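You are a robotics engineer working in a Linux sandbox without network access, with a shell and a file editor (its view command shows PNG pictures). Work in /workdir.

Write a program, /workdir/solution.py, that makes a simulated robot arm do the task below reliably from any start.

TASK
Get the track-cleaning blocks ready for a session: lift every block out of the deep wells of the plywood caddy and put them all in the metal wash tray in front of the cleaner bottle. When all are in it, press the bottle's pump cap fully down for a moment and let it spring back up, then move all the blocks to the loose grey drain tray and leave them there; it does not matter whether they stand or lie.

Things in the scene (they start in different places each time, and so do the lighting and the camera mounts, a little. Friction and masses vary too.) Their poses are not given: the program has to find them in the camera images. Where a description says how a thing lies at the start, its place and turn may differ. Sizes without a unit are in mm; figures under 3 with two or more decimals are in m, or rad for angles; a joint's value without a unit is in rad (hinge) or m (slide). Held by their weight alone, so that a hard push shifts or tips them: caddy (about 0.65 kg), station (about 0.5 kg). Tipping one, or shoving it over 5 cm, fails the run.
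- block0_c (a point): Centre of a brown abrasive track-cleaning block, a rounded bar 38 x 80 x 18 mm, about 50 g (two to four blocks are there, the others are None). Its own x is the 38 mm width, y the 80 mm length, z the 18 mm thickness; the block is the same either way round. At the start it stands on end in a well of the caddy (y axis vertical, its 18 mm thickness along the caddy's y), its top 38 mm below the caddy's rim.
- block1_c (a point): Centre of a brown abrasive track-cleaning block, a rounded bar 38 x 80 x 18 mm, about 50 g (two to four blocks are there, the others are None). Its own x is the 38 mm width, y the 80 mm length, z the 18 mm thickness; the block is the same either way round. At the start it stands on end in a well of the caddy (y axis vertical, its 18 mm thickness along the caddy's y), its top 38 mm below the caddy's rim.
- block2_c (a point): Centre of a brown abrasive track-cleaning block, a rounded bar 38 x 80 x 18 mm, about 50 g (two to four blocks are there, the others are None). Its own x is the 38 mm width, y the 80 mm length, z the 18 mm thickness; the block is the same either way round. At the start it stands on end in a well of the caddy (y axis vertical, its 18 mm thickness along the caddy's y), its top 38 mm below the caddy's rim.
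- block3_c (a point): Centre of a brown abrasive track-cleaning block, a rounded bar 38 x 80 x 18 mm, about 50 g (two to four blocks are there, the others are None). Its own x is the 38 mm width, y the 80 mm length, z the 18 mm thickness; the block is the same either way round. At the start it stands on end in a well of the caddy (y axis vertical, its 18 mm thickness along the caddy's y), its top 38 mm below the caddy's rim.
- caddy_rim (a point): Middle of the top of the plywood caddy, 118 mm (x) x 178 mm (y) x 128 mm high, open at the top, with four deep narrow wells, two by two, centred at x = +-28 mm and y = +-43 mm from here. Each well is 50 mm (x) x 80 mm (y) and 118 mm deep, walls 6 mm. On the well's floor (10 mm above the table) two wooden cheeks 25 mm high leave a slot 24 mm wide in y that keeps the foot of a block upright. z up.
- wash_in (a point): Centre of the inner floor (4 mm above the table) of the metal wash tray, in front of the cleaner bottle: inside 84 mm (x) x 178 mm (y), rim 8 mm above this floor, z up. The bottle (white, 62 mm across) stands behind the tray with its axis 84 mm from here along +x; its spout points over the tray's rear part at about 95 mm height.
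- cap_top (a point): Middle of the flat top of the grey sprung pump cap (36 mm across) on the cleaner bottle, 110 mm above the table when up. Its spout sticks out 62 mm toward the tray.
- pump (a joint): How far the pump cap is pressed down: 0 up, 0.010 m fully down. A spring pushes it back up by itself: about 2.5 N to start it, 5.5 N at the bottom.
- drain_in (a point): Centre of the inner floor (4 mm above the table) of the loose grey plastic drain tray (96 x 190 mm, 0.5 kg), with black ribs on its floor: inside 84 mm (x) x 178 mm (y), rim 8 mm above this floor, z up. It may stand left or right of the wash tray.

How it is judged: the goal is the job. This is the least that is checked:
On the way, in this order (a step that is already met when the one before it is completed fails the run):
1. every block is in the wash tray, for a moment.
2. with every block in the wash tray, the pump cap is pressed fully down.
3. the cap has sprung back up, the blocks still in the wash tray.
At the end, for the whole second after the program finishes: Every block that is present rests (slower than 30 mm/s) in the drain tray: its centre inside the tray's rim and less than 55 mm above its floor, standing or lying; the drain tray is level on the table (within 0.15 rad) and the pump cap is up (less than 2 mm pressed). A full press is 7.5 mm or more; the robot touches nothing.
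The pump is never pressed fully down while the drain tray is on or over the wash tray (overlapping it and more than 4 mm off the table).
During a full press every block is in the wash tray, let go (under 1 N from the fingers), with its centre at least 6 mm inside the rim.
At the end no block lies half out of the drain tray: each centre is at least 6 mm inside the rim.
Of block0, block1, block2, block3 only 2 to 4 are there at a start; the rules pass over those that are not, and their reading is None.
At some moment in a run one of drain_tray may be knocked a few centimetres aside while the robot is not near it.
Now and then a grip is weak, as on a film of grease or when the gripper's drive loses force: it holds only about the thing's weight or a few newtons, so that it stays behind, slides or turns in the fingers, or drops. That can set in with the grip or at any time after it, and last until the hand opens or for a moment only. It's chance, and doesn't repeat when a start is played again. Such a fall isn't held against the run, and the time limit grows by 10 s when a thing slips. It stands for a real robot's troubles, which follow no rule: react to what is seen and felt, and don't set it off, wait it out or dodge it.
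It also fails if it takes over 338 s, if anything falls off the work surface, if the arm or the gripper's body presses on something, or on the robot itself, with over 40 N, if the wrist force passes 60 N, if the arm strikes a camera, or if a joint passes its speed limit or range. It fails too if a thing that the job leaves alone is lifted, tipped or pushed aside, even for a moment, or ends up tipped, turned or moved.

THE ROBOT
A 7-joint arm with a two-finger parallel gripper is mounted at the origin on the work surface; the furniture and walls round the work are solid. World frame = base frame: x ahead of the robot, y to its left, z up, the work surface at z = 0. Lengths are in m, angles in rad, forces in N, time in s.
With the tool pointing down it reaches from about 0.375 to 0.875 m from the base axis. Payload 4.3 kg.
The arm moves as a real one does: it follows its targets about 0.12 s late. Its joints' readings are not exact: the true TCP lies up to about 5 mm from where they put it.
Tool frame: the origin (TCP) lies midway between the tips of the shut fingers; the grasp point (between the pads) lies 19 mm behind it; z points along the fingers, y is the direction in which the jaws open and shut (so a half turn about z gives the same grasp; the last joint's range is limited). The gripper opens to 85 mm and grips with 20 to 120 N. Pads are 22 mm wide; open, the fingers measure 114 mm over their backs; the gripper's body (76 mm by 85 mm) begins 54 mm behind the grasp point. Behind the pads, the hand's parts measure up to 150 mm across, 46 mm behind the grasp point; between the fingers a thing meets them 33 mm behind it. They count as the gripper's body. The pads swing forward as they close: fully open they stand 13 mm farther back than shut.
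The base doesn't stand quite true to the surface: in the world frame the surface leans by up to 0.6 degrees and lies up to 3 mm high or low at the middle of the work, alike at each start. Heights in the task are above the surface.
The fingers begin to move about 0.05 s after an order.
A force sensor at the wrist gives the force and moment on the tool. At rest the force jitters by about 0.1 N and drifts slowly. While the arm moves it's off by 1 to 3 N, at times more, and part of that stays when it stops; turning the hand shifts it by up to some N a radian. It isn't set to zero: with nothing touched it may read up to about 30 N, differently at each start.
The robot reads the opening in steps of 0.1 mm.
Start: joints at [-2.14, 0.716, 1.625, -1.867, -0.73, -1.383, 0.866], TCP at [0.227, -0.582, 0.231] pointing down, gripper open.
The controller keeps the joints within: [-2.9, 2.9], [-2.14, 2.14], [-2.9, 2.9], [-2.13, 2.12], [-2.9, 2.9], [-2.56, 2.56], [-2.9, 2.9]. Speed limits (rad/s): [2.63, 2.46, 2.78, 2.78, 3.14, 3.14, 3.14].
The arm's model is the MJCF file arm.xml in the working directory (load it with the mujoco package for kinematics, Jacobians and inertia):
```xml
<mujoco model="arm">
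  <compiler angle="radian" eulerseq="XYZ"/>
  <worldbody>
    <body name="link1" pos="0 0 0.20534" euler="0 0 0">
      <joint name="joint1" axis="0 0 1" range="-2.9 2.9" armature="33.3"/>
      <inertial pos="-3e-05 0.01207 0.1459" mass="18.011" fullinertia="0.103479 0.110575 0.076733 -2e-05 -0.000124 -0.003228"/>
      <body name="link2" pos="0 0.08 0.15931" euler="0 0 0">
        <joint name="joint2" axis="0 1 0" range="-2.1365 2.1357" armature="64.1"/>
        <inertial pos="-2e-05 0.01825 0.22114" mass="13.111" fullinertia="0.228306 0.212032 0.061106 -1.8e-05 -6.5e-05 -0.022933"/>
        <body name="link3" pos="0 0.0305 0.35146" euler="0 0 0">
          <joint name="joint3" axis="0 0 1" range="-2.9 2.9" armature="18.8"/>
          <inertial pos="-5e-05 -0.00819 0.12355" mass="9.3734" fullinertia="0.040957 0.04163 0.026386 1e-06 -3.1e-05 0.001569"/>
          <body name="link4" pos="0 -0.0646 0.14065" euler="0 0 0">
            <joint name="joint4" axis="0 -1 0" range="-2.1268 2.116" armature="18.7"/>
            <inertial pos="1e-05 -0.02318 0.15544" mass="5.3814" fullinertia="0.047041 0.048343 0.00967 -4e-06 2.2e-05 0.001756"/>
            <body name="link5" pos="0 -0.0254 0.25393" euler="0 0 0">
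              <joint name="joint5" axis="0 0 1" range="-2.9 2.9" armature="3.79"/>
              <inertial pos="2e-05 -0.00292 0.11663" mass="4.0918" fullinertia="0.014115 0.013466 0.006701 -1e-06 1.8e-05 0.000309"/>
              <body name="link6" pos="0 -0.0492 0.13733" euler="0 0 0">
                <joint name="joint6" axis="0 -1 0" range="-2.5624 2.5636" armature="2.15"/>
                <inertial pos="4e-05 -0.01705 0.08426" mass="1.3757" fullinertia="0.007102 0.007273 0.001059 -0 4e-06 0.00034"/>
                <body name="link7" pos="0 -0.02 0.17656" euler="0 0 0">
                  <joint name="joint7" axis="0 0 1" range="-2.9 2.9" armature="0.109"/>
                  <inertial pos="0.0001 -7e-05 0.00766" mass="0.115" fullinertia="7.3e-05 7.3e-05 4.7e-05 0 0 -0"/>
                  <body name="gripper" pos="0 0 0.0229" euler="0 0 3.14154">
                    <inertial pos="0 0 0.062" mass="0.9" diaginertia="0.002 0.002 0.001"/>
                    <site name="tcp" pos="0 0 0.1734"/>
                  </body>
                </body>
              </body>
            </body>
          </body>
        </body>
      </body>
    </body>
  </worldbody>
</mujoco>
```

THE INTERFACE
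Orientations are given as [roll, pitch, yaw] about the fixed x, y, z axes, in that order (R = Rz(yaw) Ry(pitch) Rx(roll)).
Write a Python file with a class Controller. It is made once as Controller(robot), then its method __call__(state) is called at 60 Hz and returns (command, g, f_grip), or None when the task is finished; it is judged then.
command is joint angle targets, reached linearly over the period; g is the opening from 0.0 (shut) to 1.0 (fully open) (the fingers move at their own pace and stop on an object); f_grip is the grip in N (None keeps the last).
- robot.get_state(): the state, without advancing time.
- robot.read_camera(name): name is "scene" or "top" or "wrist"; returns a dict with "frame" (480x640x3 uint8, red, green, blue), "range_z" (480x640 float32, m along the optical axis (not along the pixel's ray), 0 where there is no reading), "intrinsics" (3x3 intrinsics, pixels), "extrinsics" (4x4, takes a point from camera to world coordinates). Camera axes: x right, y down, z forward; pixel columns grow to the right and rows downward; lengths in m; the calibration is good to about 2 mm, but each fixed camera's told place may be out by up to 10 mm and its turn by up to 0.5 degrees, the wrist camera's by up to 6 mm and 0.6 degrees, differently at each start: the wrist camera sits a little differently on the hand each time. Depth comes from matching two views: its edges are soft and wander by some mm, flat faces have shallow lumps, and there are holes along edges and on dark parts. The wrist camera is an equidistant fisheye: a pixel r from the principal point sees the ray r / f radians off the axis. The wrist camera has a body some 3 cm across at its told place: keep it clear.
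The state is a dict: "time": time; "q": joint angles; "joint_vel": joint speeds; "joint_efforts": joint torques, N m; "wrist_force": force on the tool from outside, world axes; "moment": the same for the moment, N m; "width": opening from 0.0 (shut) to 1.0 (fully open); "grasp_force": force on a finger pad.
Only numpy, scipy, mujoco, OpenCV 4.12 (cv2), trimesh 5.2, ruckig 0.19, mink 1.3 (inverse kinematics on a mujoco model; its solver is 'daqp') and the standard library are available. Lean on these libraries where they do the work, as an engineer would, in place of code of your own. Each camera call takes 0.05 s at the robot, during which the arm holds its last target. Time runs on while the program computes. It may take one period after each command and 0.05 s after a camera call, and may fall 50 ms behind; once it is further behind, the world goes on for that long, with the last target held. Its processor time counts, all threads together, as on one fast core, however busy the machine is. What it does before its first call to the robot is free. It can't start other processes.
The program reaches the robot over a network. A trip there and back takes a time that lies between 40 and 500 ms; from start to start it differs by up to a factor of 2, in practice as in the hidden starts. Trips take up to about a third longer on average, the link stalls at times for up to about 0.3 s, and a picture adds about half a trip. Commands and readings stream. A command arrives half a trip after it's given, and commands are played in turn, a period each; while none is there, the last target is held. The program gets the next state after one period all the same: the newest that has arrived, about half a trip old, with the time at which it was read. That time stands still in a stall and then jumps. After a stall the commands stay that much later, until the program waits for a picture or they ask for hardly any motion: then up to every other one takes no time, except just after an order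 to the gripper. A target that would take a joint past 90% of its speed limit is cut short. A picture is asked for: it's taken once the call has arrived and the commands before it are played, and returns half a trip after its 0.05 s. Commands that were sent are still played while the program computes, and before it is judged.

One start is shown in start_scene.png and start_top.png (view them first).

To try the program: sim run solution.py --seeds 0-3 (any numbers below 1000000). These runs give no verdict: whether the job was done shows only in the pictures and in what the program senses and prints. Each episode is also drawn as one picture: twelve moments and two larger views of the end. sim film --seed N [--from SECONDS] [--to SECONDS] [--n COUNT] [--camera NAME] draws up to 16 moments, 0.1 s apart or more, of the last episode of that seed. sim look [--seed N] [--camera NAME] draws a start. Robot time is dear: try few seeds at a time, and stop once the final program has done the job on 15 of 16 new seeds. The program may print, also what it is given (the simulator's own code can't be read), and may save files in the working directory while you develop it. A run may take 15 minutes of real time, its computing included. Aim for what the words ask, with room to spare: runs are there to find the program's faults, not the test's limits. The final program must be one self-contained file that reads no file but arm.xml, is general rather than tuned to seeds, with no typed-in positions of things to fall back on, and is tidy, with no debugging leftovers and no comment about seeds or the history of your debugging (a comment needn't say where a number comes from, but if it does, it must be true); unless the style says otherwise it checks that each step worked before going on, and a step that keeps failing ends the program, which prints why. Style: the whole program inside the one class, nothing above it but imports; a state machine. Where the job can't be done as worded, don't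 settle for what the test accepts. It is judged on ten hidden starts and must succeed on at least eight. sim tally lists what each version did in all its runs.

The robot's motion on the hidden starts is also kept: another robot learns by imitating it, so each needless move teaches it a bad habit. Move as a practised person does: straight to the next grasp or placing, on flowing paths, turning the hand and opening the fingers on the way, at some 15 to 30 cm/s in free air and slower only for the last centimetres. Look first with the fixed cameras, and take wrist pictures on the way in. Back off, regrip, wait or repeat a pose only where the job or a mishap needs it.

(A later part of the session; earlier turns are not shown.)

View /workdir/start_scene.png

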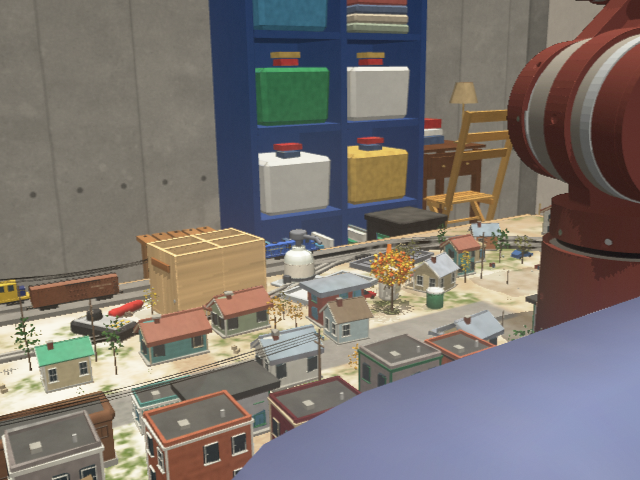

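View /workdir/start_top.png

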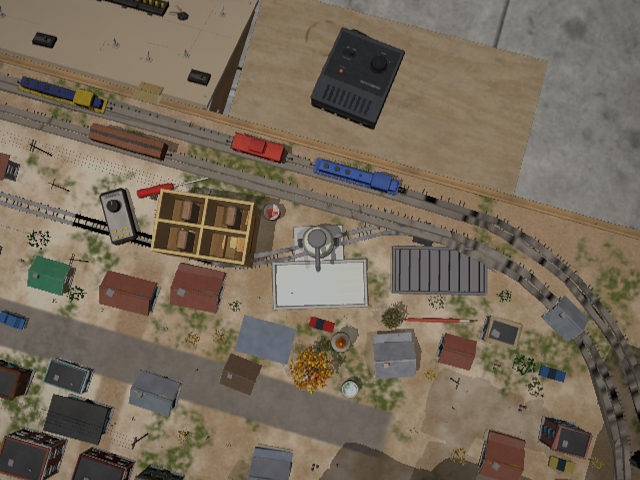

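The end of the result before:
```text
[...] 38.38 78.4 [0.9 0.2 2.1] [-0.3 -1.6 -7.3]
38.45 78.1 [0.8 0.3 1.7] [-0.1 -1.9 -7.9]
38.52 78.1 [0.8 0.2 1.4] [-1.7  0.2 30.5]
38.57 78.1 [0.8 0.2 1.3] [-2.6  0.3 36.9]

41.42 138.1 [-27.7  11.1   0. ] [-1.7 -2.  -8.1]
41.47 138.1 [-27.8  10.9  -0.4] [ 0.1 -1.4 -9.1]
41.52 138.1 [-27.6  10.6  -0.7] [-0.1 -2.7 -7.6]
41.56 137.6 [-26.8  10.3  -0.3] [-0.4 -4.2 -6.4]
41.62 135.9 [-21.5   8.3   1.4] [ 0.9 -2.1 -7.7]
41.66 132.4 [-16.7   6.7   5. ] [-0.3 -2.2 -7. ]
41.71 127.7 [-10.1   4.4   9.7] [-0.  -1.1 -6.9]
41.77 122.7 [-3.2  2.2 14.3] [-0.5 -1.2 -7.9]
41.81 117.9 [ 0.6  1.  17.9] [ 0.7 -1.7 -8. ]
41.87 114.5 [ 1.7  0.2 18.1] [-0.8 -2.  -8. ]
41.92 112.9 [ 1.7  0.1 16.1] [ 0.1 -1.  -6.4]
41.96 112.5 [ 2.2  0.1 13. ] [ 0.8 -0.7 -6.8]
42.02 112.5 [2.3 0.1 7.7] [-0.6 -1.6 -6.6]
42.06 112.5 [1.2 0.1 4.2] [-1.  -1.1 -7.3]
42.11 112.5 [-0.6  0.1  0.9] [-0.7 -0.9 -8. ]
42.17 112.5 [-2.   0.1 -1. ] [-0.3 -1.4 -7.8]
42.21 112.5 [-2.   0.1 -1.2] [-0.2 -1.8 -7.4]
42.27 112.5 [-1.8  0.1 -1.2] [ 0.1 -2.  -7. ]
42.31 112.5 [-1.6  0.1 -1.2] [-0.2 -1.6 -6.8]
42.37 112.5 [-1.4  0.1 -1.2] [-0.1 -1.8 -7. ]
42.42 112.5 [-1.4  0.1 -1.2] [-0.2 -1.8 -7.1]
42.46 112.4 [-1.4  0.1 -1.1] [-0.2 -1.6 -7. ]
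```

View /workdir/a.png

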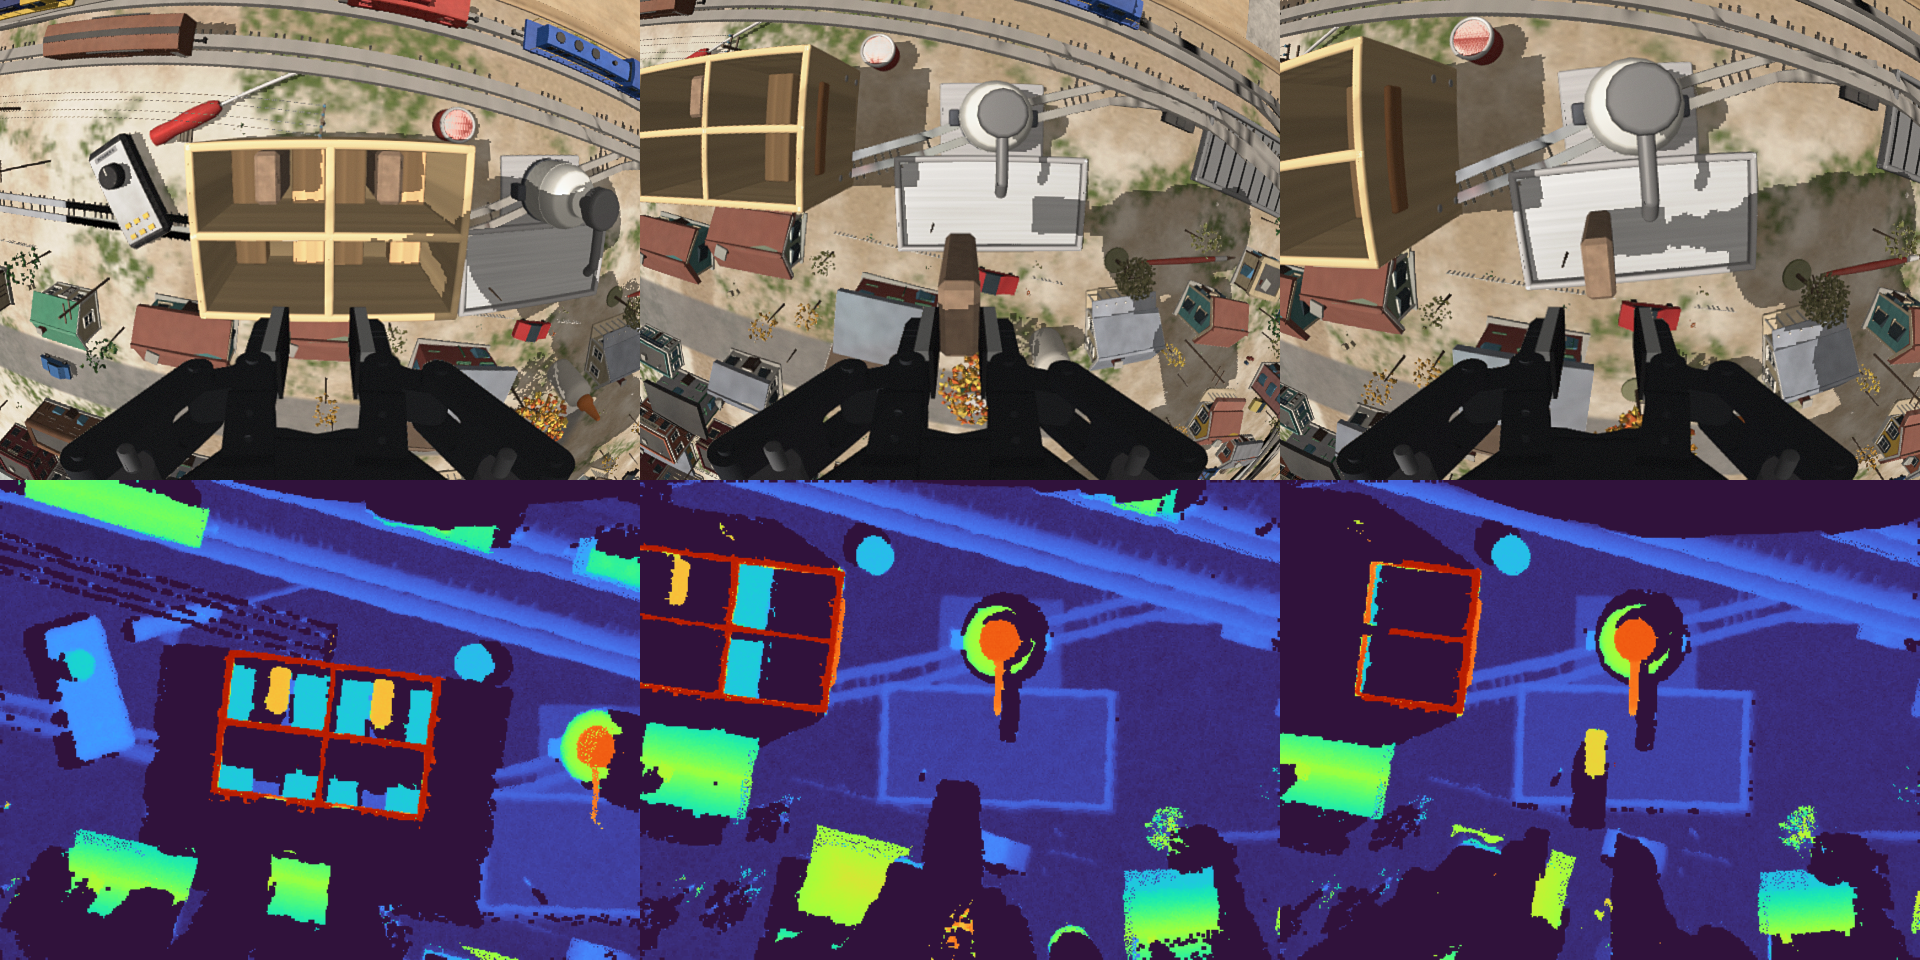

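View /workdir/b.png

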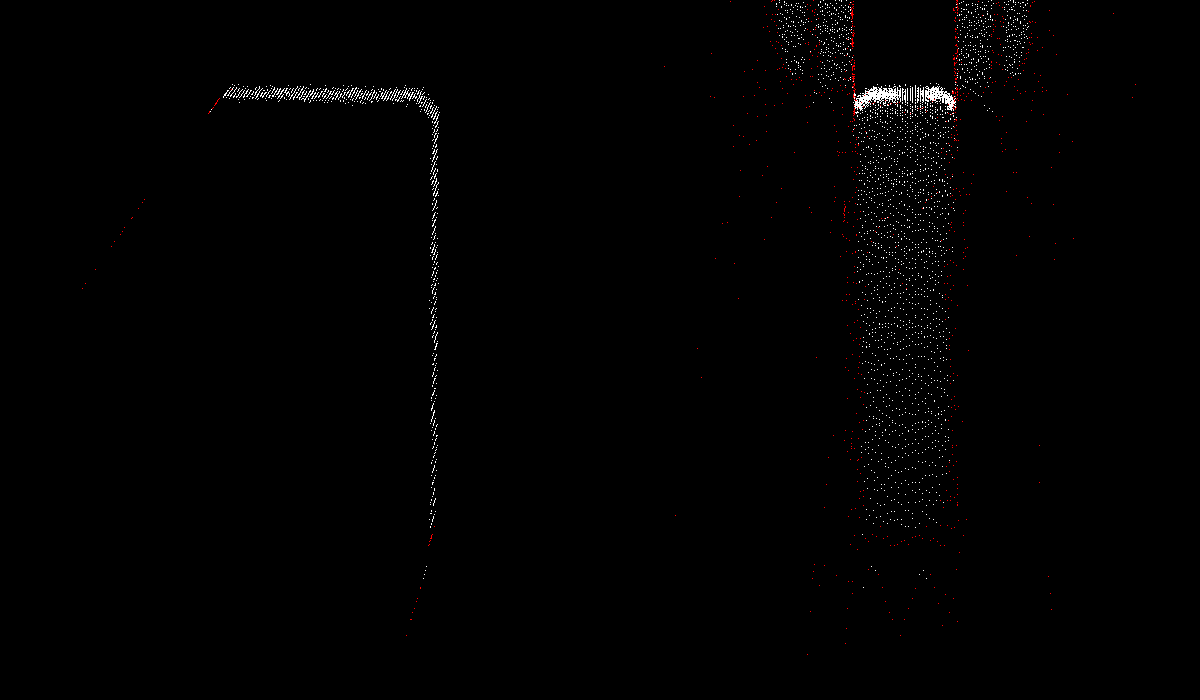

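```bash
cd /workdir; cat > states.txt <<'E'
        self.sites, self.background = {}, None
        self.source = self.target = None  # the sites the blocks are moved from and to
        self.table_z = 0.0
        self.total = self.placed = 0
        self.views = []  # places still to look from
        self.leads = []  # views of stray blocks that were seen but have no grasp planned yet
        self.grasps = []  # planned grasps, in order
        self.load = None  # the block in the hand
        self.mishaps = 0
        self.states = {"survey": self._survey, "look": self._look, "pick": self._pick,
                       "carry": self._carry, "place": self._place, "press": self._press}
        self.running = self._survey()

    def __call__(self, state):
        self.state = state
        self.forces.append(np.array(state["wrist_force"]))
        while True:
            try:
                next(self.running)
                return self.arm.q.copy(), min(self.opening / self.OPENING, 1.0), self.GRIP
            except StopIteration as end:
                name = end.value
            if name in self.states and state["time"] > self.TIME_LIMIT:
                name = self._give_up("out of time")
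            if name not in self.states:
                return None
            self.running = self.states[name]()

    # ------------------------------------------------------------------ states

    def _survey(self):
        """Calibrates the wrist camera and finds the sites from above, before the arm moves."""
        yield
        if not any(self._calibrate_wrist() for _ in range(3)):
            return self._give_up("the wrist camera does not see the finger pads")
        if not any(self._survey_sites() for _ in range(3)):
            return self._give_up("the caddy and the two trays were not all found")
        self._begin_transfer("caddy", "wash")
        return "look"

    def _look(self):
        """Looks from the next view, then plans grasps, or ends the transfer if it is complete."""
        xy, height, yaw = self.views.pop(0)
        yield from self._travel(xy, self.table_z + height, yaw, opening=self.WELL_OPENING)
        scan = yield from self._observe()
        if self.source.name == "caddy" and not self.source.seen:
            return self._retry_look("the caddy is not where the top camera saw it", (xy, height, yaw))
        if self.source.name == "wash" and not self._cap_is_up(scan):
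            return self._retry_look("the pump cap has not sprung back", (xy, height, yaw))
        if self.target in scan.sites and self.placed >= self.total:
            return self._end_transfer()

        strays = [b for b in scan.blocks if not self._in_tray(b, self.target)]
        strays.sort(key=lambda b: (-round(b.top / 0.03), np.linalg.norm(b.centre[:2] - self.target.xy)))
        solid = self._obstacles(scan)
        self.grasps, self.leads, blocked = [], [], False
        for block in strays:
            if not self._well_seen(block) or (self.grasps and not block.upright):
                self.leads.append(self._view_of(block.centre[:2]))
            elif grasp := self._plan_grasp(scan, solid, block):
                self.grasps.append(grasp)
            else:
                blocked = True
        if self.grasps:
            return "pick"
        if blocked and not self._note_mishap("a block lies where the fingers cannot get at it"):
            return "failed"
        self.views[:0], self.leads = self.leads[:1], []
        if self.views:
            return "look"
        if self.target in scan.sites and not strays and self._bulk(scan) > self.total - 0.4:
            return self._end_transfer()
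        return self._give_up(f"only {self.placed} of {self.total} blocks are in the "
                             f"{self.target.name} tray and no other can be reached")

    def _pick(self):
        """Goes to the next planned grasp and closes on the block."""
        grasp = self.grasps.pop(0)
        free = yield from self._travel(grasp.xy, grasp.z, grasp.yaw, grasp.opening, self._bumped)
        if not (free and (yield from self._settle())):
            yield from self._ease_off()
            if self.pose[2] > grasp.z + 0.003:
                return self._recover("the hand met something on the way to a block", grasp.xy)
        self.opening = 0.0
        size = grasp.load.size
        yield from self._until(lambda: self.state["grasp_force"] > self.GRIP / 2
                               or self._width() < size - 0.006, 1.0)
        if self.state["grasp_force"] < self.GRIP / 2 or abs(self._width() - size) > 0.006:
            yield from self._let_go(grasp.opening)
            return self._recover("the fingers did not get a firm hold", grasp.xy)
        self.load = grasp.load
        return "carry"

    def _carry(self):
        """Lifts the block and takes it over its place in the target tray."""
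        tray, load = self.target, self.load
        spot, yaws = self._preferred_spot()
        yaw = min(yaws, key=lambda angle: abs(angle - self.pose[3]))
        stand_back = 0.0 if load.upright else 0.045  # a lying block would hide its place
        xy = self._to_world(tray, spot) - self._turn(yaw) @ [stand_back, 0]
        if (yield from self._travel(xy, self.table_z + self.CLEAR + load.hang, yaw,
                                    watch=lambda: self._slipped() or self._bumped())):
            return "place"
        if self._slipped():
            return self._lose_load()
        yield from self._ease_off()
        return "carry" if self._note_mishap("the block met something on the way") else "failed"

    def _place(self):
        """Looks at the tray and the block in the hand, sets the block down and lets go."""
        scan = yield from self._observe()
        if self._slipped():
            return self._lose_load()
        if self.target not in scan.sites:
            found = self._note_mishap(f"the {self.target.name} tray is not in sight")
            return "place" if found else "failed"
        self._measure_load(scan)
        xy, z, yaw = self._plan_spot(scan)
        free = yield from self._travel(xy, z, yaw, watch=lambda: self._slipped() or self._bumped())
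        if self._slipped():
            return self._lose_load()
        if not (free and (yield from self._settle())):
            yield from self._ease_off()
        if self._slipped():
            return self._lose_load()
        yield from self._let_go(self.load.size + 0.008)
        self.load = None
        self.placed += 1
        if self.grasps:
            return "pick"
        first = [self._site_view(self.source)] if self.placed < self.total else []
        self.views = (self.leads[:1] or first) + [self._site_view(self.target)] + self._search_views()
        return "look"

    def _press(self):
        """Presses the pump cap to its stop with the shut fingers."""
        wash = self.sites["wash"]
        xy, top = self._to_world(wash, self.CAP_XY), wash.z + self.CAP_TOP
        rest = np.median(self.forces, axis=0)[2]

        def push():
            return self.state["wrist_force"][2] - rest

        bottom = top - self.PUMP_STROKE
        yield from self._travel(xy, bottom + 0.0007, wash.yaw, 0.0, lambda: push() > 12)
        yield from self._settle()
        yield from self._move([self._via(xy, bottom - 0.0008, wash.yaw, 0.004)], lambda: push() > 8)
        yield from self._until(lambda: push() > 8, 0.25)
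        depth = top - self._tool(self.state["q"])[0][2]
        if depth > 0.0085 and push() > 2.5:
            self._begin_transfer("wash", "drain")
            return "look"
        self.views = [self._site_view(wash)] + self._search_views()
        return "look" if self._note_mishap("the pump cap did not go fully down") else "failed"

    # ------------------------------------------------------------------ transitions

    def _begin_transfer(self, source, target):
        self.source, self.target, self.placed = self.sites[source], self.sites[target], 0
        self.views = [self._site_view(self.source)] + self._search_views()

    def _end_transfer(self):
        print(f"{self.state['time']:.1f} s: all {self.total} blocks are in the {self.target.name} tray")
        return "press" if self.target.name == "wash" else "done"

    @staticmethod
    def _give_up(why):
        print(f"Stopped: {why}")
        return "failed"

    def _note_mishap(self, what):
        """Counts a mishap; False once there have been too many to go on."""
        self.mishaps += 1
        print(f"{self.state['time']:.1f} s: {what}")
        if self.mishaps > self.MAX_MISHAPS:
            self._give_up(f"too many mishaps, the last being that {what}")
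        return self.mishaps <= self.MAX_MISHAPS

    def _retry_look(self, what, view):
        self.views.insert(0, view)
        return "look" if self._note_mishap(what) else "failed"

    def _recover(self, what, xy):
        """Drops all plans and starts looking afresh where things went wrong."""
        self.grasps, self.views = [], self._search_views()
        return self._retry_look(what, self._view_of(xy))

    def _lose_load(self):
        self.load = None
        return self._recover("the block slipped from the fingers", self._tool(self.state["q"])[0][:2])

    def _site_view(self, site):
        """A view of a site from the side that the hand comes from or is bound for."""
        if site.name == "caddy":
            return self._to_world(site, [-0.028, 0]), 0.20, site.yaw
        toward = self.pose[:2] if site is self.target else self.target.xy
        side = np.clip(self._to_local(site, toward)[1], -0.035, 0.035)
        return self._to_world(site, [-0.015, side]), 0.17, site.yaw

    def _view_of(self, xy):
        caddy = self.sites["caddy"]
        if np.all(np.abs(self._to_local(caddy, xy)) < [0.059, 0.089]):
            return xy - self._turn(caddy.yaw) @ [0.04, 0], 0.21, caddy.yaw
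        return xy - [0.03, 0], 0.20, 0.0

    def _search_views(self):
        """Views that cover the way from source to target, ending over the target."""
        start, way = self.source.xy, self.target.xy - self.source.xy
        stops = [(0.5, -0.03), (0.0, -0.03), (-0.4, -0.03), (0.1, 0.08), (0.7, 0.08),
                 (1.4, -0.03), (0.6, -0.11)]
        views = [(start + share * way + [ahead, 0], 0.23, 0.0) for share, ahead in stops]
        return views + [(self._to_world(self.target, [-0.03, 0]), 0.19, self.target.yaw)]

    # ------------------------------------------------------------------ planning grasps and places

    def _in_tray(self, block, tray):
        inside = np.abs(self._to_local(tray, block.centre[:2])) < self.TRAY_HALF - 0.009
        return inside.all() and block.centre[2] < self.TRAY_FLOOR + 0.05

    def _well_seen(self, block):
        """Whether a block is near enough to the wrist camera to plan a grasp on it."""
        ahead, aside = (block.centre[:2] - self.pose[:2]) @ self._turn(self.pose[3])
        return -0.025 < ahead < 0.12 and abs(aside) < (0.13 if block.upright else 0.08)

    def _paint(self, grid, layer, corners, value):
        cells = (np.asarray(corners) - grid.low)[:, ::-1] / grid.cell
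        cv2.fillConvexPoly(layer, cv2.convexHull(np.rint(cells).astype(np.int32)), value)

    def _outline(self, site, half, at=(0, 0)):
        return self._to_world(site, np.array([[1, 1], [1, -1], [-1, -1], [-1, 1]]) * half + at)

    def _obstacles(self, scan):
        """Heights of what the hand must clear. Wires, twigs and rails in a tray do not count."""
        solid = cv2.morphologyEx(scan.height, cv2.MORPH_OPEN, np.ones((5, 5), np.uint8))
        ground = self.background
        zoom = ground.cell / scan.cell
        warp = np.c_[zoom * np.eye(2), (ground.low - scan.low)[::-1] / scan.cell]
        bulky = cv2.warpAffine(ground.bulky, warp, solid.shape[::-1], flags=cv2.INTER_NEAREST)
        solid = np.maximum(np.where(scan.height == -1, bulky, solid), 0)
        known = np.zeros_like(solid)
        for tray in (self.sites["wash"], self.sites["drain"]):
            self._paint(scan, known, self._outline(tray, self.TRAY_HALF + 0.006), self.TRAY_RIM)
            self._paint(scan, known, self._outline(tray, self.TRAY_HALF), self.TRAY_FLOOR)
        solid[(known > 0) & (solid < 0.017)] = 0
        self._paint(scan, known, self._outline(self.sites["wash"], [0.031, 0.006], [0.053, 0]), self.CAP_TOP)
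        self._paint(scan, known, self._outline(self.sites["caddy"], [0.059, 0.089]), self.CADDY_RIM)
        for well in self.WELLS:
            self._paint(scan, known, self._outline(self.sites["caddy"], [0.025, 0.04], well), self.CHEEK_TOP)
        return np.maximum(solid, known)

    @staticmethod
    def _patch(x0, x1, y0, y1, step=0.005):
        """Points that cover a rectangle, edges included."""
        x, y = (np.linspace(a, b, int(np.ceil((b - a) / step)) + 1) for a, b in ((x0, x1), (y0, y1)))
        return np.stack(np.meshgrid(x, y), axis=-1).reshape(-1, 2)

    def _hand_floor(self, scan, solid, xy, yaw, opening):
        """The lowest fingertip height at which the hand clears all obstacles, for each xy."""
        jaw = opening / 2
        parts = [(0.011, jaw, jaw + 0.008, 0.0), (0.008, jaw + 0.008, jaw + 0.0145, 0.005),
                 (0.020, 0.0, jaw + 0.020, 0.036), (0.015, jaw + 0.020, jaw + 0.033, 0.043),
                 (0.015, 0.044, 0.057, 0.058), (0.015, 0.057, 0.068, 0.075), (0.038, 0.0, 0.043, 0.073)]
        patches = [(self._patch(-half, half, y0, y1) * [1, side], rise)
                   for half, y0, y1, rise in parts for side in (-1, 1)]
        patches.append((self._patch(0.06, 0.10, -0.02, 0.02, 0.01), 0.125))  # wrist camera
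        points = np.vstack([patch for patch, _ in patches]) @ self._turn(yaw).T
        rises = np.concatenate([np.full(len(patch), rise) for patch, rise in patches])
        return (self._sample(scan, solid, xy[:, None] + points) - rises).max(axis=1)

    def _plan_grasp(self, scan, solid, block):
        """The best collision-free grasp from above, or None. Takes the block out of `solid`."""
        signs = np.array(np.meshgrid(*[(-1, 1)] * 3)).reshape(3, -1).T
        corners = block.centre + (signs * (self.BLOCK / 2 + 0.002)) @ block.axes.T
        caddy = self.sites["caddy"]
        local = self._to_local(caddy, block.centre[:2])
        if block.upright and block.top < 0.097 and np.all(np.abs(local) < [0.053, 0.083]):
            return self._well_grasp(scan, block)
        without = solid.copy()
        self._paint(scan, without, corners[:, :2], self.TRAY_FLOOR)
        grown = cv2.dilate(without, np.ones((5, 5), np.uint8))
        down = int(np.argmax(np.abs(block.axes[2])))
        normal = block.axes[:, down] * np.sign(block.axes[2, down])
        face = block.centre + normal * self.BLOCK[down] / 2
        middle = face[:2] if block.upright else block.centre[:2]
        best, least = None, np.inf
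        for across in {0, 1, 2} - {down}:
            size, length = self.BLOCK[across], self.BLOCK[3 - across - down]
            axis = block.axes[:, across]
            heading = np.arctan2(axis[1], axis[0]) - np.pi / 2
            shifts = np.arange(-4, 5) / 4 * max(length / 2 - 0.014, 0.0)
            for yaw in (a for a in heading + np.pi * np.arange(-1, 3) if abs(a) < self.MAX_YAW):
                xy = middle + np.outer(shifts, self._turn(yaw)[:, 0])
                top = face[2] - (xy - face[:2]) @ normal[:2] / normal[2]
                for slack in (0.010, 0.006):
                    opening = min(size + slack + abs(axis[2]) * 0.015, self.OPENING)
                    floor = self._hand_floor(scan, grown, xy, yaw, opening) + 0.002
                    depth = np.minimum(top - floor, self.GRIP_DEPTH)
                    cost = (-3 * depth - 2 * (opening - size) + 0.4 * np.abs(shifts) + 0.3 * size
                            + 0.05 * abs(axis[2]) + 0.006 * abs(yaw - self.pose[3]))
                    cost[depth < 0.004] = np.inf
                    i = int(np.argmin(cost))
                    if cost[i] < least:
                        load = self._new_load(size, length, self.BLOCK[down], -shifts[i],
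                                              top[i] - depth[i] - block.bottom)
                        # the pads stand farther back when open, and swing forward as they close
                        z = scan.plane @ np.r_[xy[i], 1] + top[i] - depth[i]
                        best = SimpleNamespace(xy=xy[i], z=z, yaw=yaw, opening=opening, load=load)
                        least = cost[i]
        if best:
            solid[:] = without
        return best

    def _well_grasp(self, scan, block):
        """A fingertip grasp in a well, as deep as the knuckles allow above the caddy's rim."""
        caddy = self.sites["caddy"]
        top = block.centre + block.axes[:, 1] * np.sign(block.axes[2, 1]) * self.BLOCK[1] / 2
        local = self._to_local(caddy, top[:2])
        well = self.WELLS[np.argmin(np.linalg.norm(self.WELLS - local, axis=1))]
        offset = np.clip(local - well, [-0.004, -0.010], [0.004, 0.010])
        tips = self.CADDY_RIM - self.WELL_REACH + min(0.4 * abs(offset[1]), 0.0015)
        xy = self._to_world(caddy, well + offset)
        load = self._new_load(self.BLOCK[2], self.BLOCK[0], self.BLOCK[1], 0.0, tips - self.WELL_FLOOR)
        return SimpleNamespace(xy=xy, z=scan.plane @ np.r_[(xy + caddy.xy) / 2, 1] + tips, yaw=caddy.yaw,
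                               opening=self.WELL_OPENING, load=load)

    def _new_load(self, size, length, height, ahead, hang):
        """A held block: its size between, along and below the pads, and where it hangs from the TCP."""
        return SimpleNamespace(size=size, length=length, height=height, ahead=ahead, hang=hang,
                               upright=height == self.BLOCK[1])

    def _measure_load(self, scan):
        """Updates how the block hangs from a look at its upper face, as it may have slid or turned."""
        load, picture = self.load, scan.picture
        tcp, rot = self._tool(self.state["q"])
        near = picture.sound & (np.abs(picture.points[..., 2] - tcp[2] - 0.005) < 0.03)
        x, y, z = ((picture.points[near] - tcp) @ rot).T
        strip = (np.abs(y) < min(load.size / 2 - 0.005, 0.008)) & (np.abs(x) < 0.08)
        x, z = x[strip], z[strip]
        between = np.abs(x) < 0.009
        if between.sum() < 40:
            load.hang += 0.003
            return
        face = between
        for band in (0.004, 0.002, 0.0015):
            slope, level = np.polyfit(x[face], z[face], 1)
            face = np.abs(z - level - slope * x) < band
            if face.sum() < 40:
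                return
        along = np.array([1, slope]) / np.hypot(1, slope)
        front = np.percentile(x[face], 99.5) + 0.0015
        middle = (np.array([front, level + slope * front]) - along * load.length / 2
                  + np.array([-along[1], along[0]]) * load.height)
        load.ahead, load.hang = middle[0], middle[1] + abs(along[1]) * (load.length / 2 - 0.003)

    def _preferred_spot(self):
        """Where in the target tray the load should go, and the hand's yaws that suit it.

        Standing blocks fill a row from the far end, so that none is carried over another;
        a lying one goes lengthwise into the near end.
        """
        tray, load = self.target, self.load
        near = np.sign(self._to_local(tray, self.source.xy)[1])
        x = -0.011 if tray.name == "wash" else 0.0  # clear of the spout
        if load.upright:
            y, square = min(self.PITCH * self.placed - 0.017 * self.total, 0.068), load.size < load.length
        else:
            y, square = 0.044, load.size > load.length
        yaws = tray.yaw + (np.zeros(1) if square else np.array([-0.5, 0.5]) * np.pi)
        return np.array([x, near * y]), [a for a in yaws if abs(a) < self.MAX_YAW]

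    def _plan_spot(self, scan):
        """The hand's pose for letting go: the free place nearest to the preferred one."""
        tray, load = self.target, self.load
        wish, yaws = self._preferred_spot()
        spots = wish + np.mgrid[-4:5, -36:37].reshape(2, -1).T * [0.006, 0.004]
        spots = spots[np.all(np.abs(spots) < [0.021, 0.075], axis=1)]
        grown = cv2.dilate(self._obstacles(scan), np.ones((5, 5), np.uint8))
        foot = self._patch(-load.length / 2, load.length / 2, -load.size / 2, load.size / 2)
        centres = self._to_world(tray, spots)
        best, least = None, np.inf
        for yaw in yaws:
            turn = self._turn(yaw)
            under = self._sample(scan, grown, centres[:, None] + foot @ turn.T)
            xy = centres - turn @ [load.ahead, 0]
            rest = under.max(axis=1) + load.hang
            tips = np.maximum(rest, self._hand_floor(scan, grown, xy, yaw, load.size + 0.008))
            raised = tips - load.hang - self.TRAY_FLOOR
            cost = (np.linalg.norm((spots - wish) * [2, 1], axis=1) + 0.02 * abs(yaw - self.pose[3])
                    + (30 if load.upright else 4) * (raised + tips - rest))
            i = int(np.argmin(cost))
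            if cost[i] < least:
                gap = self.SET_DOWN_GAP if load.upright else 2 * self.SET_DOWN_GAP
                best, least = (xy[i], scan.plane @ np.r_[xy[i], 1] + tips[i] + gap, yaw), cost[i]
        return best

    def _bulk(self, scan):
        """How many blocks' worth of matter is in the target tray, for a heap that hides some."""
        inside = np.zeros_like(scan.height)
        self._paint(scan, inside, self._outline(self.target, self.TRAY_HALF), 1)
        heights = scan.height[(inside > 0) & (scan.height > 0.015) & (scan.height < 0.09)]
        return (heights - self.TRAY_FLOOR).sum() * scan.cell ** 2 / self.BLOCK.prod()

    def _cap_is_up(self, scan):
        """False only if the cap is in view and is seen to be down."""
        wash = self.sites["wash"]
        top = self._to_world(wash, self.CAP_XY + self._patch(-0.008, 0.008, -0.008, 0.008, 0.002))
        heights = self._sample(scan, scan.height, top)
        heights = heights[heights > 0.08]
        return wash not in scan.sites or len(heights) < 30 or np.median(heights) > self.CAP_TOP - 0.004

E
python - <<'E'
s=open('core.py').read()
s=s.replace('#STATES\n',open('states.txt').read().replace("                        # the pads stand farther back when open, and swing forward as they close\n",""))
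def rep(a,b):
    global s
    assert s.count(a)==1,a
    s=s.replace(a,b)
rep('''    # Motion
    FAST, NEAR, ACCEL = 0.28, 0.16, 1.0
''','''    GRIP = 20.0  # N
    GRIP_DEPTH = 0.014  # of the fingertips below a block's top, where there is room
    WELL_OPENING = 0.027
    WELL_REACH = 0.0428  # of the fingertips below the rim; the knuckles touch it 1 mm farther down
    PITCH = 0.042  # of blocks standing in a row, with room for the fingers between them
    SET_DOWN_GAP = 0.0013
    # Motion
    FAST, NEAR, ACCEL = 0.28, 0.20, 0.9
    MAX_YAW = 2.1
''')
rep('''    CELL = 0.001  # wrist height map
''','''    CELL = 0.001  # wrist height map
    MAX_MISHAPS, TIME_LIMIT = 10, 325.0
''')
rep('''    def _plan_path(self, vias):
        """Poses, one per period, along the waypoints with rounded corners, from rest to rest."""
''','''    def _plan_path(self, vias, gentle):
        """Poses, one per period, along the waypoints with rounded corners, from rest to rest.

        A gentle path tapers off over its last centimetres, so that the arm does not overshoot.
        """
''')
rep('''        speed[-1] = 0.0
        gain = 2 * self.ACCEL * np.r_[0, np.cumsum(step)]
''','''        covered = np.r_[0, np.cumsum(step)]
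        if gentle:
            speed = np.minimum(speed, 0.010 + (covered[-1] - covered) / 0.2)
        speed[-1] = 0.0
        gain = 2 * self.ACCEL * covered
''')
rep("def _move(self, vias, watch=None):","def _move(self, vias, watch=None, gentle=False):")
rep("self._plan_path(vias)\n","self._plan_path(vias, gentle)\n")
rep('''    def _until(self''','''    def _travel(self, xy, z, yaw, opening=None, watch=None):
        """Up out of the work, across and down in one flow; the fingers move while they are clear."""
        here = self.pose
        clear = self.table_z + self.CLEAR + (self.load.hang if self.load else 0.0)
        rising, sinking = here[2] < clear - 0.015, z < clear - 0.005
        vias = []
        if np.linalg.norm(xy - here[:2]) > 0.003 or abs(yaw - here[3]) > 0.05:
            if rising:
                vias.append(self._via(here[:2], clear + 0.02, here[3], self.FAST, self._blend(here[:2])))
            if sinking:
                over = clear + 0.025 if rising else min(here[2], clear + 0.025)
                vias.append(self._via(xy, over, yaw, self.FAST, self._blend(xy)))
        vias.append(self._via(xy, z, yaw, self.NEAR if sinking else self.FAST))

        def step():
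            if opening is not None and self.pose[2] > clear - 0.01:
                self.opening = opening
            return watch is not None and watch()

        return (yield from self._move(vias, step, gentle=sinking))

    def _blend(self, xy):
        """How widely the corner above a place may be rounded: less beside the caddy or the bottle."""
        by_caddy = np.all(np.abs(self._to_local(self.sites["caddy"], xy)) < [0.12, 0.15])
        by_bottle = np.linalg.norm(self._to_local(self.sites["wash"], xy) - self.CAP_XY) < 0.06
        return 0.03 if by_caddy or by_bottle else 0.055

    def _settle(self):
        """Lets the arm catch up with its target; False if it meets something."""
        yield from self._until(lambda: self._arrived() or self._bumped(), 0.7)
        return not self._bumped()

    def _ease_off(self):
        """Takes the pressure off a contact by asking for no more than where the arm is."""
        yield from self._until(lambda: False, 0.1)
        z = max(self._tool(self.state["q"])[0][2] + 0.0003, self.pose[2])
        yield from self._move([self._via(self.pose[:2], z, self.pose[3], 0.1)])

    def _let_go(self, opening):
        self.opening = min(opening, self.OPENING)
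        yield from self._until(lambda: abs(self._width() - self.opening) < 0.003, 0.8)

    def _until(self''')
rep('''    def _arrived(self, tolerance=0.001):
        return np.linalg.norm(self._tool(self.state["q"])[0] - self.pose[:3]) < tolerance
''','''    def _arrived(self):
        off = self._tool(self.state["q"])[0] - self.pose[:3]
        return abs(off[2]) < 0.0007 and np.hypot(*off[:2]) < 0.002

    def _bumped(self):
        """Whether something has begun to push the hand up or sideways within the last half second."""
        change = self.forces[-1] - self.forces[0]
        return change[2] > 9 or np.hypot(*change[:2]) > 14

    def _slipped(self):
        return self._width() < self.load.size - 0.006
''')
rep('''        sites = {}
        for name''','''        for name''')
rep('''            sites[name] = SimpleNamespace(name=name, xy=xy, yaw=yaw, z=0.0, score=score, seen=False)
        grid.height = np.maximum(height, 0)
        return sites, grid
''','''            if score < 0.2:
                return False
            self.sites[name] = SimpleNamespace(name=name, xy=xy, yaw=yaw, z=0.0, seen=False)
        caddy = self.sites["caddy"]
        slot = self._patch(-0.01, 0.01, -0.004, 0.004, 0.002)
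        self.total = sum(np.median(self._sample(grid, height, self._to_world(caddy, well + slot))) > 0.068
                         for well in self.WELLS)
        grid.height = np.maximum(height, 0)
        self._paint(grid, grid.height, self._outline(caddy, [0.059, 0.089]), self.CHEEK_TOP + 0.005)
        grid.bulky = cv2.morphologyEx(grid.height * (grid.height > 0.05), cv2.MORPH_OPEN, np.ones((9, 9)))
        self.background = grid
        return True

    def _observe(self):
        """Scans with the wrist camera and updates the sites below it and the count of blocks."""
        tcp = self.pose[:3]
        yield from self._until(lambda: np.linalg.norm(self._tool(self.state["q"])[0] - tcp) < 0.04, 0.5)
        scan = self._scan()
        self.table_z = scan.plane @ np.r_[tcp[:2], 1]
        caddy = self.sites["caddy"]
        first, told = not caddy.seen, caddy.xy
        scan.sites = [site for site in self.sites.values()
                      if np.linalg.norm(site.xy - tcp[:2]) < 0.14 and self._refine_site(scan, site)]
        if first and caddy.seen:  # the top camera's error is much the same for all it saw
            for name in ("wash", "drain"):
                self.sites[name].xy = self.sites[name].xy + caddy.xy - told
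            self.background.low = self.background.low + caddy.xy - told
        scan.blocks = self._find_blocks(scan)
        if first:
            in_wells = [b for b in scan.blocks if np.linalg.norm(b.centre[:2] - caddy.xy) < 0.07]
            self.total = max(self.total, len(in_wells))
        if self.target in scan.sites:
            self.placed = sum(self._in_tray(block, self.target) for block in scan.blocks)
        return scan
''')
rep('''        picture = self._picture("wrist")
        tcp = self._tool(self.state["q"])[0]
        ceiling''','''        picture = self._picture("wrist")
        tcp = picture.tcp
        ceiling''')
rep('''        picture = self._picture("wrist")
        tcp, rot = self._tool(self.state["q"])
        points =''','''        picture = self._picture("wrist")
        tcp, rot = self._tool(self.state["q"])
        self.tool_in_camera = (picture.place[:3, :3].T @ (tcp - picture.place[:3, 3]),
                               picture.place[:3, :3].T @ rot)
        points =''')
rep('''        tcp = picture.tcp
''','''        tcp = picture.place[:3, 3] + picture.place[:3, :3] @ self.tool_in_camera[0]
''')
rep("scan.picture = picture\n","scan.picture, scan.tool = picture, (tcp, picture.place[:3, :3] @ self.tool_in_camera[1])\n")
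rep('''        tcp, rot = self._tool(self.state["q"])
        near =''','''        tcp, rot = scan.tool
        near =''')
rep("        self.mount_error = np.zeros(3)\n","        self.mount_error, self.tool_in_camera = np.zeros(3), None\n")
rep('''        self.dbg = (round(green / red, 2), round(blue / red, 2), round(float(before), 3))
        return (0.55 < green / red < 0.92 and 0.35 < blue / red < 0.85''','''        return (0.69 < green / red < 1.0 and 0.42 < blue / red < 0.88''')
rep("0.985, dbg=(short, long, self.dbg))","0.96)")
rep("xy, yaw, site.score = self","xy, yaw, score = self")
rep("if site.score < 0.3","if score < 0.25")
s=s.replace("self.target in scan.sites","self.target.name in scan.sites").replace("self.target not in scan.sites","self.target.name not in scan.sites").replace("return wash not in scan.sites or",'return "wash" not in scan.sites or').replace("scan.sites = [site for site in","scan.sites = [site.name for site in")
open('solution.py','w').write(s)
E
cat > devtail.py <<'E'


import pickle, os, time
Base = Controller
class Controller(Base):
    DROP = None
    def __init__(self, robot):
        outer = self
        class Tap:
            def get_state(s): return robot.get_state()
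            def read_camera(s, n):
                c = robot.read_camera(n); outer.shots.append((n, outer.state['time'], c)); return c
        self.shots = []; self.log = []; self.cur = 'survey'; self.notes = []; self.ncarry = 0; self.t_carry = 0
        super().__init__(Tap())
        self.id = '%d' % (abs(self.state['wrist_force'][0]) * 1e6 % 100000)
        for n, f in list(self.states.items()):
            self.states[n] = (lambda n, f: lambda: self.wrap(n, f))(n, f)
    def wrap(self, n, f):
        self.cur = n; t = self.state['time']; k = len(self.log)
        if n == 'carry': self.ncarry += 1; self.t_carry = k
        g = self.grasps[0] if n == 'pick' else None
        r = yield from f()
        L = np.array(self.log[k:]) if len(self.log) > k else None
        if L is not None and n != 'look':
            F = L[:, 7:10] - L[0, 7:10]
            print(' %5.1f %-5s %.1fs Fz+%.0f Fxy%.0f w%.1f gf%.0f err%s %s' % (t, n, self.state['time'] - t, F[:, 2].max(), np.hypot(F[:, 0], F[:, 1]).max(), L[-1, 10] * 1e3, L[-1, 11], ((L[-1, 4:7] - L[-1, 1:4]) * 1e3).round(1), ' '.join(self.notes) + (' hang%.1f op%.0f yaw%.2f' % (g.load.hang * 1e3, g.opening * 1e3, g.yaw) if g else '')))
        elif n == 'look': print(' %5.1f look  %.1fs' % (t, self.state['time'] - t), ' '.join(self.notes), '->', r)
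        self.notes = []
        return r
    def _match(self, *a):
        r = super()._match(*a); self.sc = r[2]; return r
    def _refine_site(self, scan, site):
        xy, yaw = site.xy, site.yaw; ok = super()._refine_site(scan, site)
        self.notes.append('[%s %.2f d%s %.2f]' % (site.name, self.sc, ((site.xy - xy) * 1e3).round(0), site.yaw - yaw)); return ok
    def _observe(self):
        scan = yield from super()._observe()
        def loc(b):
            s = min(self.sites.values(), key=lambda s: np.linalg.norm(s.xy - b.centre[:2]))
            return '%s(%.0f,%.0f,t%.0f%s)' % (s.name[0], *self._to_local(s, b.centre[:2]) * 1e3, b.top * 1e3, '' if b.upright else ' L')
        self.notes.append('%d/%d ' % (self.placed, self.total) + ' '.join(loc(b) for b in scan.blocks))
        self.snap = getattr(self, 'snap', []) + [pickle.dumps({k: getattr(self, k) for k in ('pose', 'load', 'placed', 'total', 'table_z')} | dict(sites=self.sites, tn=self.target.name, sn=self.source.name, i=len(self.shots) - 1))]
        return scan
    def _measure_load(self, scan):
        super()._measure_load(scan); self.notes.append('hang%.1f ahead%.1f' % (self.load.hang * 1e3, self.load.ahead * 1e3))
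    def _plan_spot(self, scan):
        r = super()._plan_spot(scan)
        self.notes.append('spot%s gap%.1f' % ((self._to_local(self.target, r[0] + self._turn(r[2]) @ [self.load.ahead, 0]) * 1e3).round(0), (r[1] - self.load.hang - self.target.z - .004) * 1e3)); return r
    def __call__(self, st):
        r = super().__call__(st)
        self.log.append((st['time'], *self.pose[:3], *self._tool(st['q'])[0], *st['wrist_force'], self._width(), st['grasp_force'], self.opening))
        if r is None:
            pickle.dump((self.shots, np.array(self.log), self.snap, self.background), open('data/run_%s.pkl' % self.id, 'wb')); print('saved', self.id)
        elif self.DROP and self.load:
            for n, ticks in self.DROP:
                if n == self.ncarry and len(self.log) - self.t_carry > ticks:
                    k = len(self.log) - self.t_carry - ticks
                    if k < 14: return r[0], min(1, (self.load.size + .008) / .085), r[2]
        return r
E
cat > mk.sh <<'E'
cat solution.py devtail.py > dev.py
[ -n "$1" ] && echo "Controller.DROP = $1" >> dev.py
true
E
sh mk.sh; sim run dev.py --seeds 2-3
```

```text
seed 2: ran (38.8 s, 0.12 s of it while the program computed)
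  peaks (forces smoothed over 0.04 s; joint_speed as a share of its limit): {'wrist_N': 18.53, 'joint_speed': 0.51}
  printed:
       0.0 look  4.2s [caddy 0.68 d[-10.  -5.] -0.01] 0/2 c(32,-43,t90) c(30,45,t91) -> pick
       4.2 pick  2.1s Fz+3 Fxy5 w17.5 gf6 err[0.1 0.2 0.2]  hang75.5 op27 yaw-0.13
    6.5 s: the block met something on the way
       6.3 carry 0.3s Fz+3 Fxy0 w16.9 gf23 err[ 0.1  0.2 -0.3] 
       6.5 carry 1.9s Fz+0 Fxy4 w16.9 gf22 err[ 3.6 10.9  1.2] 
       8.5 place 2.0s Fz+1 Fxy4 w21.7 gf0 err[-0.2  0.4 -0.3] [wash 0.67 d[-2.  3.] -0.02] 0/2  hang75.8 ahead-2.5 spot[-11. -34.] gap1.5
      10.4 pick  3.0s Fz+2 Fxy3 w17.5 gf6 err[-0.1  0.1  0.1]  hang75.2 op27 yaw-0.13
      13.4 carry 2.1s Fz+2 Fxy3 w16.9 gf23 err[ 3.1 10.4  1.7] 
      15.5 place 2.0s Fz+1 Fxy3 w22.9 gf0 err[-0.2  0.1 -0.1] [wash 0.63 d[-0. -0.] -0.00] 1/2 w(-9,-34,t84) hang75.5 ahead-1.0 spot[-11.   8.] gap1.4
    18.2 s: all 2 blocks are in the wash tray
      17.5 look  0.8s [wash 0.65 d[ 0. -0.] -0.00] 2/2 w(-9,-34,t85) w(-9,9,t84) -> press
      18.2 press 2.6s Fz+5 Fxy4 w-0.0 gf3 err[-0.2  0.1  0.6] 
      20.8 look  1.1s [wash 0.64 d[-8.  0.] 0.00] 0/2 w(-9,-33,t84) w(-9,9,t84) -> pick
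      21.9 pick  1.7s Fz+0 Fxy3 w19.9 gf0 err[0.3 0.2 0.2]  hang66.3 op28 yaw-0.00
    23.9 s: the block met something on the way
      23.6 carry 0.3s Fz+6 Fxy1 w17.3 gf22 err[ 0.3  0.2 -0.3] 
    24.0 s: the block met something on the way
      23.9 carry 0.1s Fz+0 Fxy0 w17.3 gf22 err[ 0.3  0.2 -0.3] 
    24.1 s: the block met something on the way
      24.0 carry 0.1s Fz+0 Fxy0 w17.3 gf22 err[ 0.3  0.2 -0.3] 
      24.1 carry 2.2s Fz+0 Fxy4 w17.6 gf14 err[-6.2 27.8 -1. ] 
      26.3 place 2.1s Fz+2 Fxy3 w17.6 gf14 err[0.2 0.1 0.4] [drain 0.48 d[-1.  4.] -0.00] 0/2  hang66.5 ahead-2.9 spot[  0. -34.] gap1.4
      28.4 pick  3.3s Fz+3 Fxy4 w18.5 gf0 err[0.2 0.1 0.1]  hang66.1 op28 yaw-0.04
    32.0 s: the block met something on the way
      31.8 carry 0.2s Fz+2 Fxy0 w17.3 gf23 err[ 0.2  0.1 -0.3] 
    32.1 s: the block met something on the way
      32.0 carry 0.1s Fz+0 Fxy0 w17.3 gf23 err[ 0.2  0.1 -0.3] 
    32.3 s: the block met something on the way
      32.1 carry 0.1s Fz+0 Fxy0 w17.3 gf23 err[ 0.2  0.1 -0.4] 
      32.3 carry 2.2s Fz+0 Fxy4 w17.3 gf22 err[-5.2 18.2  2.6] 
      34.5 place 2.0s Fz+3 Fxy4 w19.7 gf0 err[ 0.  -0.2  0.3] [drain 0.45 d[-0.  0.] -0.00] 1/2 d(3,-34,t84) hang66.4 ahead-2.7 spot[0. 8.] gap1.2
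    37.3 s: all 2 blocks are in the drain tray
      36.5 look  0.9s [drain 0.47 d[ 0. -0.] -0.00] 2/2 d(2,-34,t85) d(2,7,t84) -> done
    saved 1432
seed 3: ran (37.11 s, 0.12 s of it while the program computed)
  peaks (forces smoothed over 0.04 s; joint_speed as a share of its limit): {'wrist_N': 14.77, 'joint_speed': 0.38}
  printed:
       0.0 look  2.7s [caddy 0.69 d[-2. 10.] -0.00] 0/2 c(-32,42,t90) c(-29,-43,t90) -> pick
       2.7 pick  2.0s Fz+4 Fxy4 w17.5 gf6 err[-0.  -0.4  0.2]  hang75.7 op27 yaw0.02
    5.0 s: the block met something on the way
       4.7 carry 0.3s Fz+5 Fxy2 w16.9 gf23 err[ 0.2 -0.1 -0.3] 
    5.1 s: the block met something on the way
       5.0 carry 0.1s Fz+0 Fxy0 w16.9 gf23 err[ 0.2 -0.1 -0.3] 
    5.2 s: the block met something on the way
       5.1 carry 0.1s Fz+0 Fxy0 w16.9 gf23 err[ 0.2 -0.1 -0.3] 
       5.2 carry 2.0s Fz+0 Fxy5 w16.9 gf22 err[-1.5 -9.7  0.5] 
       7.2 place 2.0s Fz+4 Fxy3 w22.8 gf0 err[0.1 0.2 0.2] [wash 0.66 d[-2.  1.] 0.00] 0/2  hang76.6 ahead-0.7 spot[-11.  34.] gap1.6
       9.2 pick  3.2s Fz+3 Fxy3 w17.5 gf6 err[-0.1 -0.   0.2]  hang75.9 op27 yaw0.02
      12.4 carry 2.2s Fz+1 Fxy4 w16.9 gf23 err[ -1.3 -16.6   1.6] 
      14.6 place 2.2s Fz+1 Fxy2 w22.8 gf0 err[ 0.1 -0.6  0.3] [wash 0.63 d[0. 0.] -0.00] 1/2 w(-9,37,t85) hang76.2 ahead-1.7 spot[-11.  -8.] gap1.4
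    17.5 s: all 2 blocks are in the wash tray
      16.8 look  0.8s [wash 0.63 d[ 0. -1.] 0.00] 2/2 w(-9,-8,t84) w(-8,36,t84) -> press
      17.5 press 2.5s Fz+7 Fxy4 w0.0 gf3 err[-0.1  0.1  0.3] 
      20.0 look  1.1s [wash 0.63 d[-5.  0.] 0.00] 0/2 w(-9,-8,t84) w(-8,36,t84) -> pick
      21.1 pick  1.8s Fz+3 Fxy3 w18.5 gf0 err[0.3 0.  0.2]  hang66.1 op28 yaw-0.00
    23.2 s: the block met something on the way
      22.9 carry 0.3s Fz+3 Fxy0 w17.3 gf23 err[ 0.3 -0.  -0.3] 
    23.4 s: the block met something on the way
      23.2 carry 0.1s Fz+0 Fxy0 w17.3 gf23 err[ 0.2 -0.  -0.3] 
    23.5 s: the block met something on the way
      23.4 carry 0.1s Fz+0 Fxy0 w17.3 gf23 err[ 0.3  0.  -0.3] 
      23.5 carry 2.0s Fz+0 Fxy4 w17.3 gf22 err[ -9.4 -17.7   0.6] 
      25.5 place 2.1s Fz+2 Fxy3 w18.7 gf0 err[0.2 0.2 0.3] [drain 0.60 d[ 1. -2.] -0.00] 0/2  hang66.8 ahead-2.3 spot[ 0. 34.] gap1.3
      27.6 pick  3.1s Fz+4 Fxy3 w22.4 gf0 err[0.3 0.2 0.4]  hang66.2 op28 yaw0.00
      30.7 carry 2.0s Fz+6 Fxy4 w17.3 gf23 err[-13.5 -17.5   1.4] 
      32.7 place 2.0s Fz+2 Fxy5 w19.7 gf0 err[ 0.1 -0.1  0.3] [drain 0.57 d[-0. -0.] 0.00] 1/2 d(1,36,t84) hang66.5 ahead-2.4 spot[ 0. -8.] gap1.3
    35.6 s: all 2 blocks are in the drain tray
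      34.7 look  0.8s [drain 0.60 d[ 0. -0.] 0.00] 2/2 d(2,-9,t84) d(1,36,t84) -> done
    saved 7160
seed 2 drawn, picture: /workdir/pics/film_15_2.png
seed 3 drawn, picture: /workdir/pics/film_15_3.png
2 run
```

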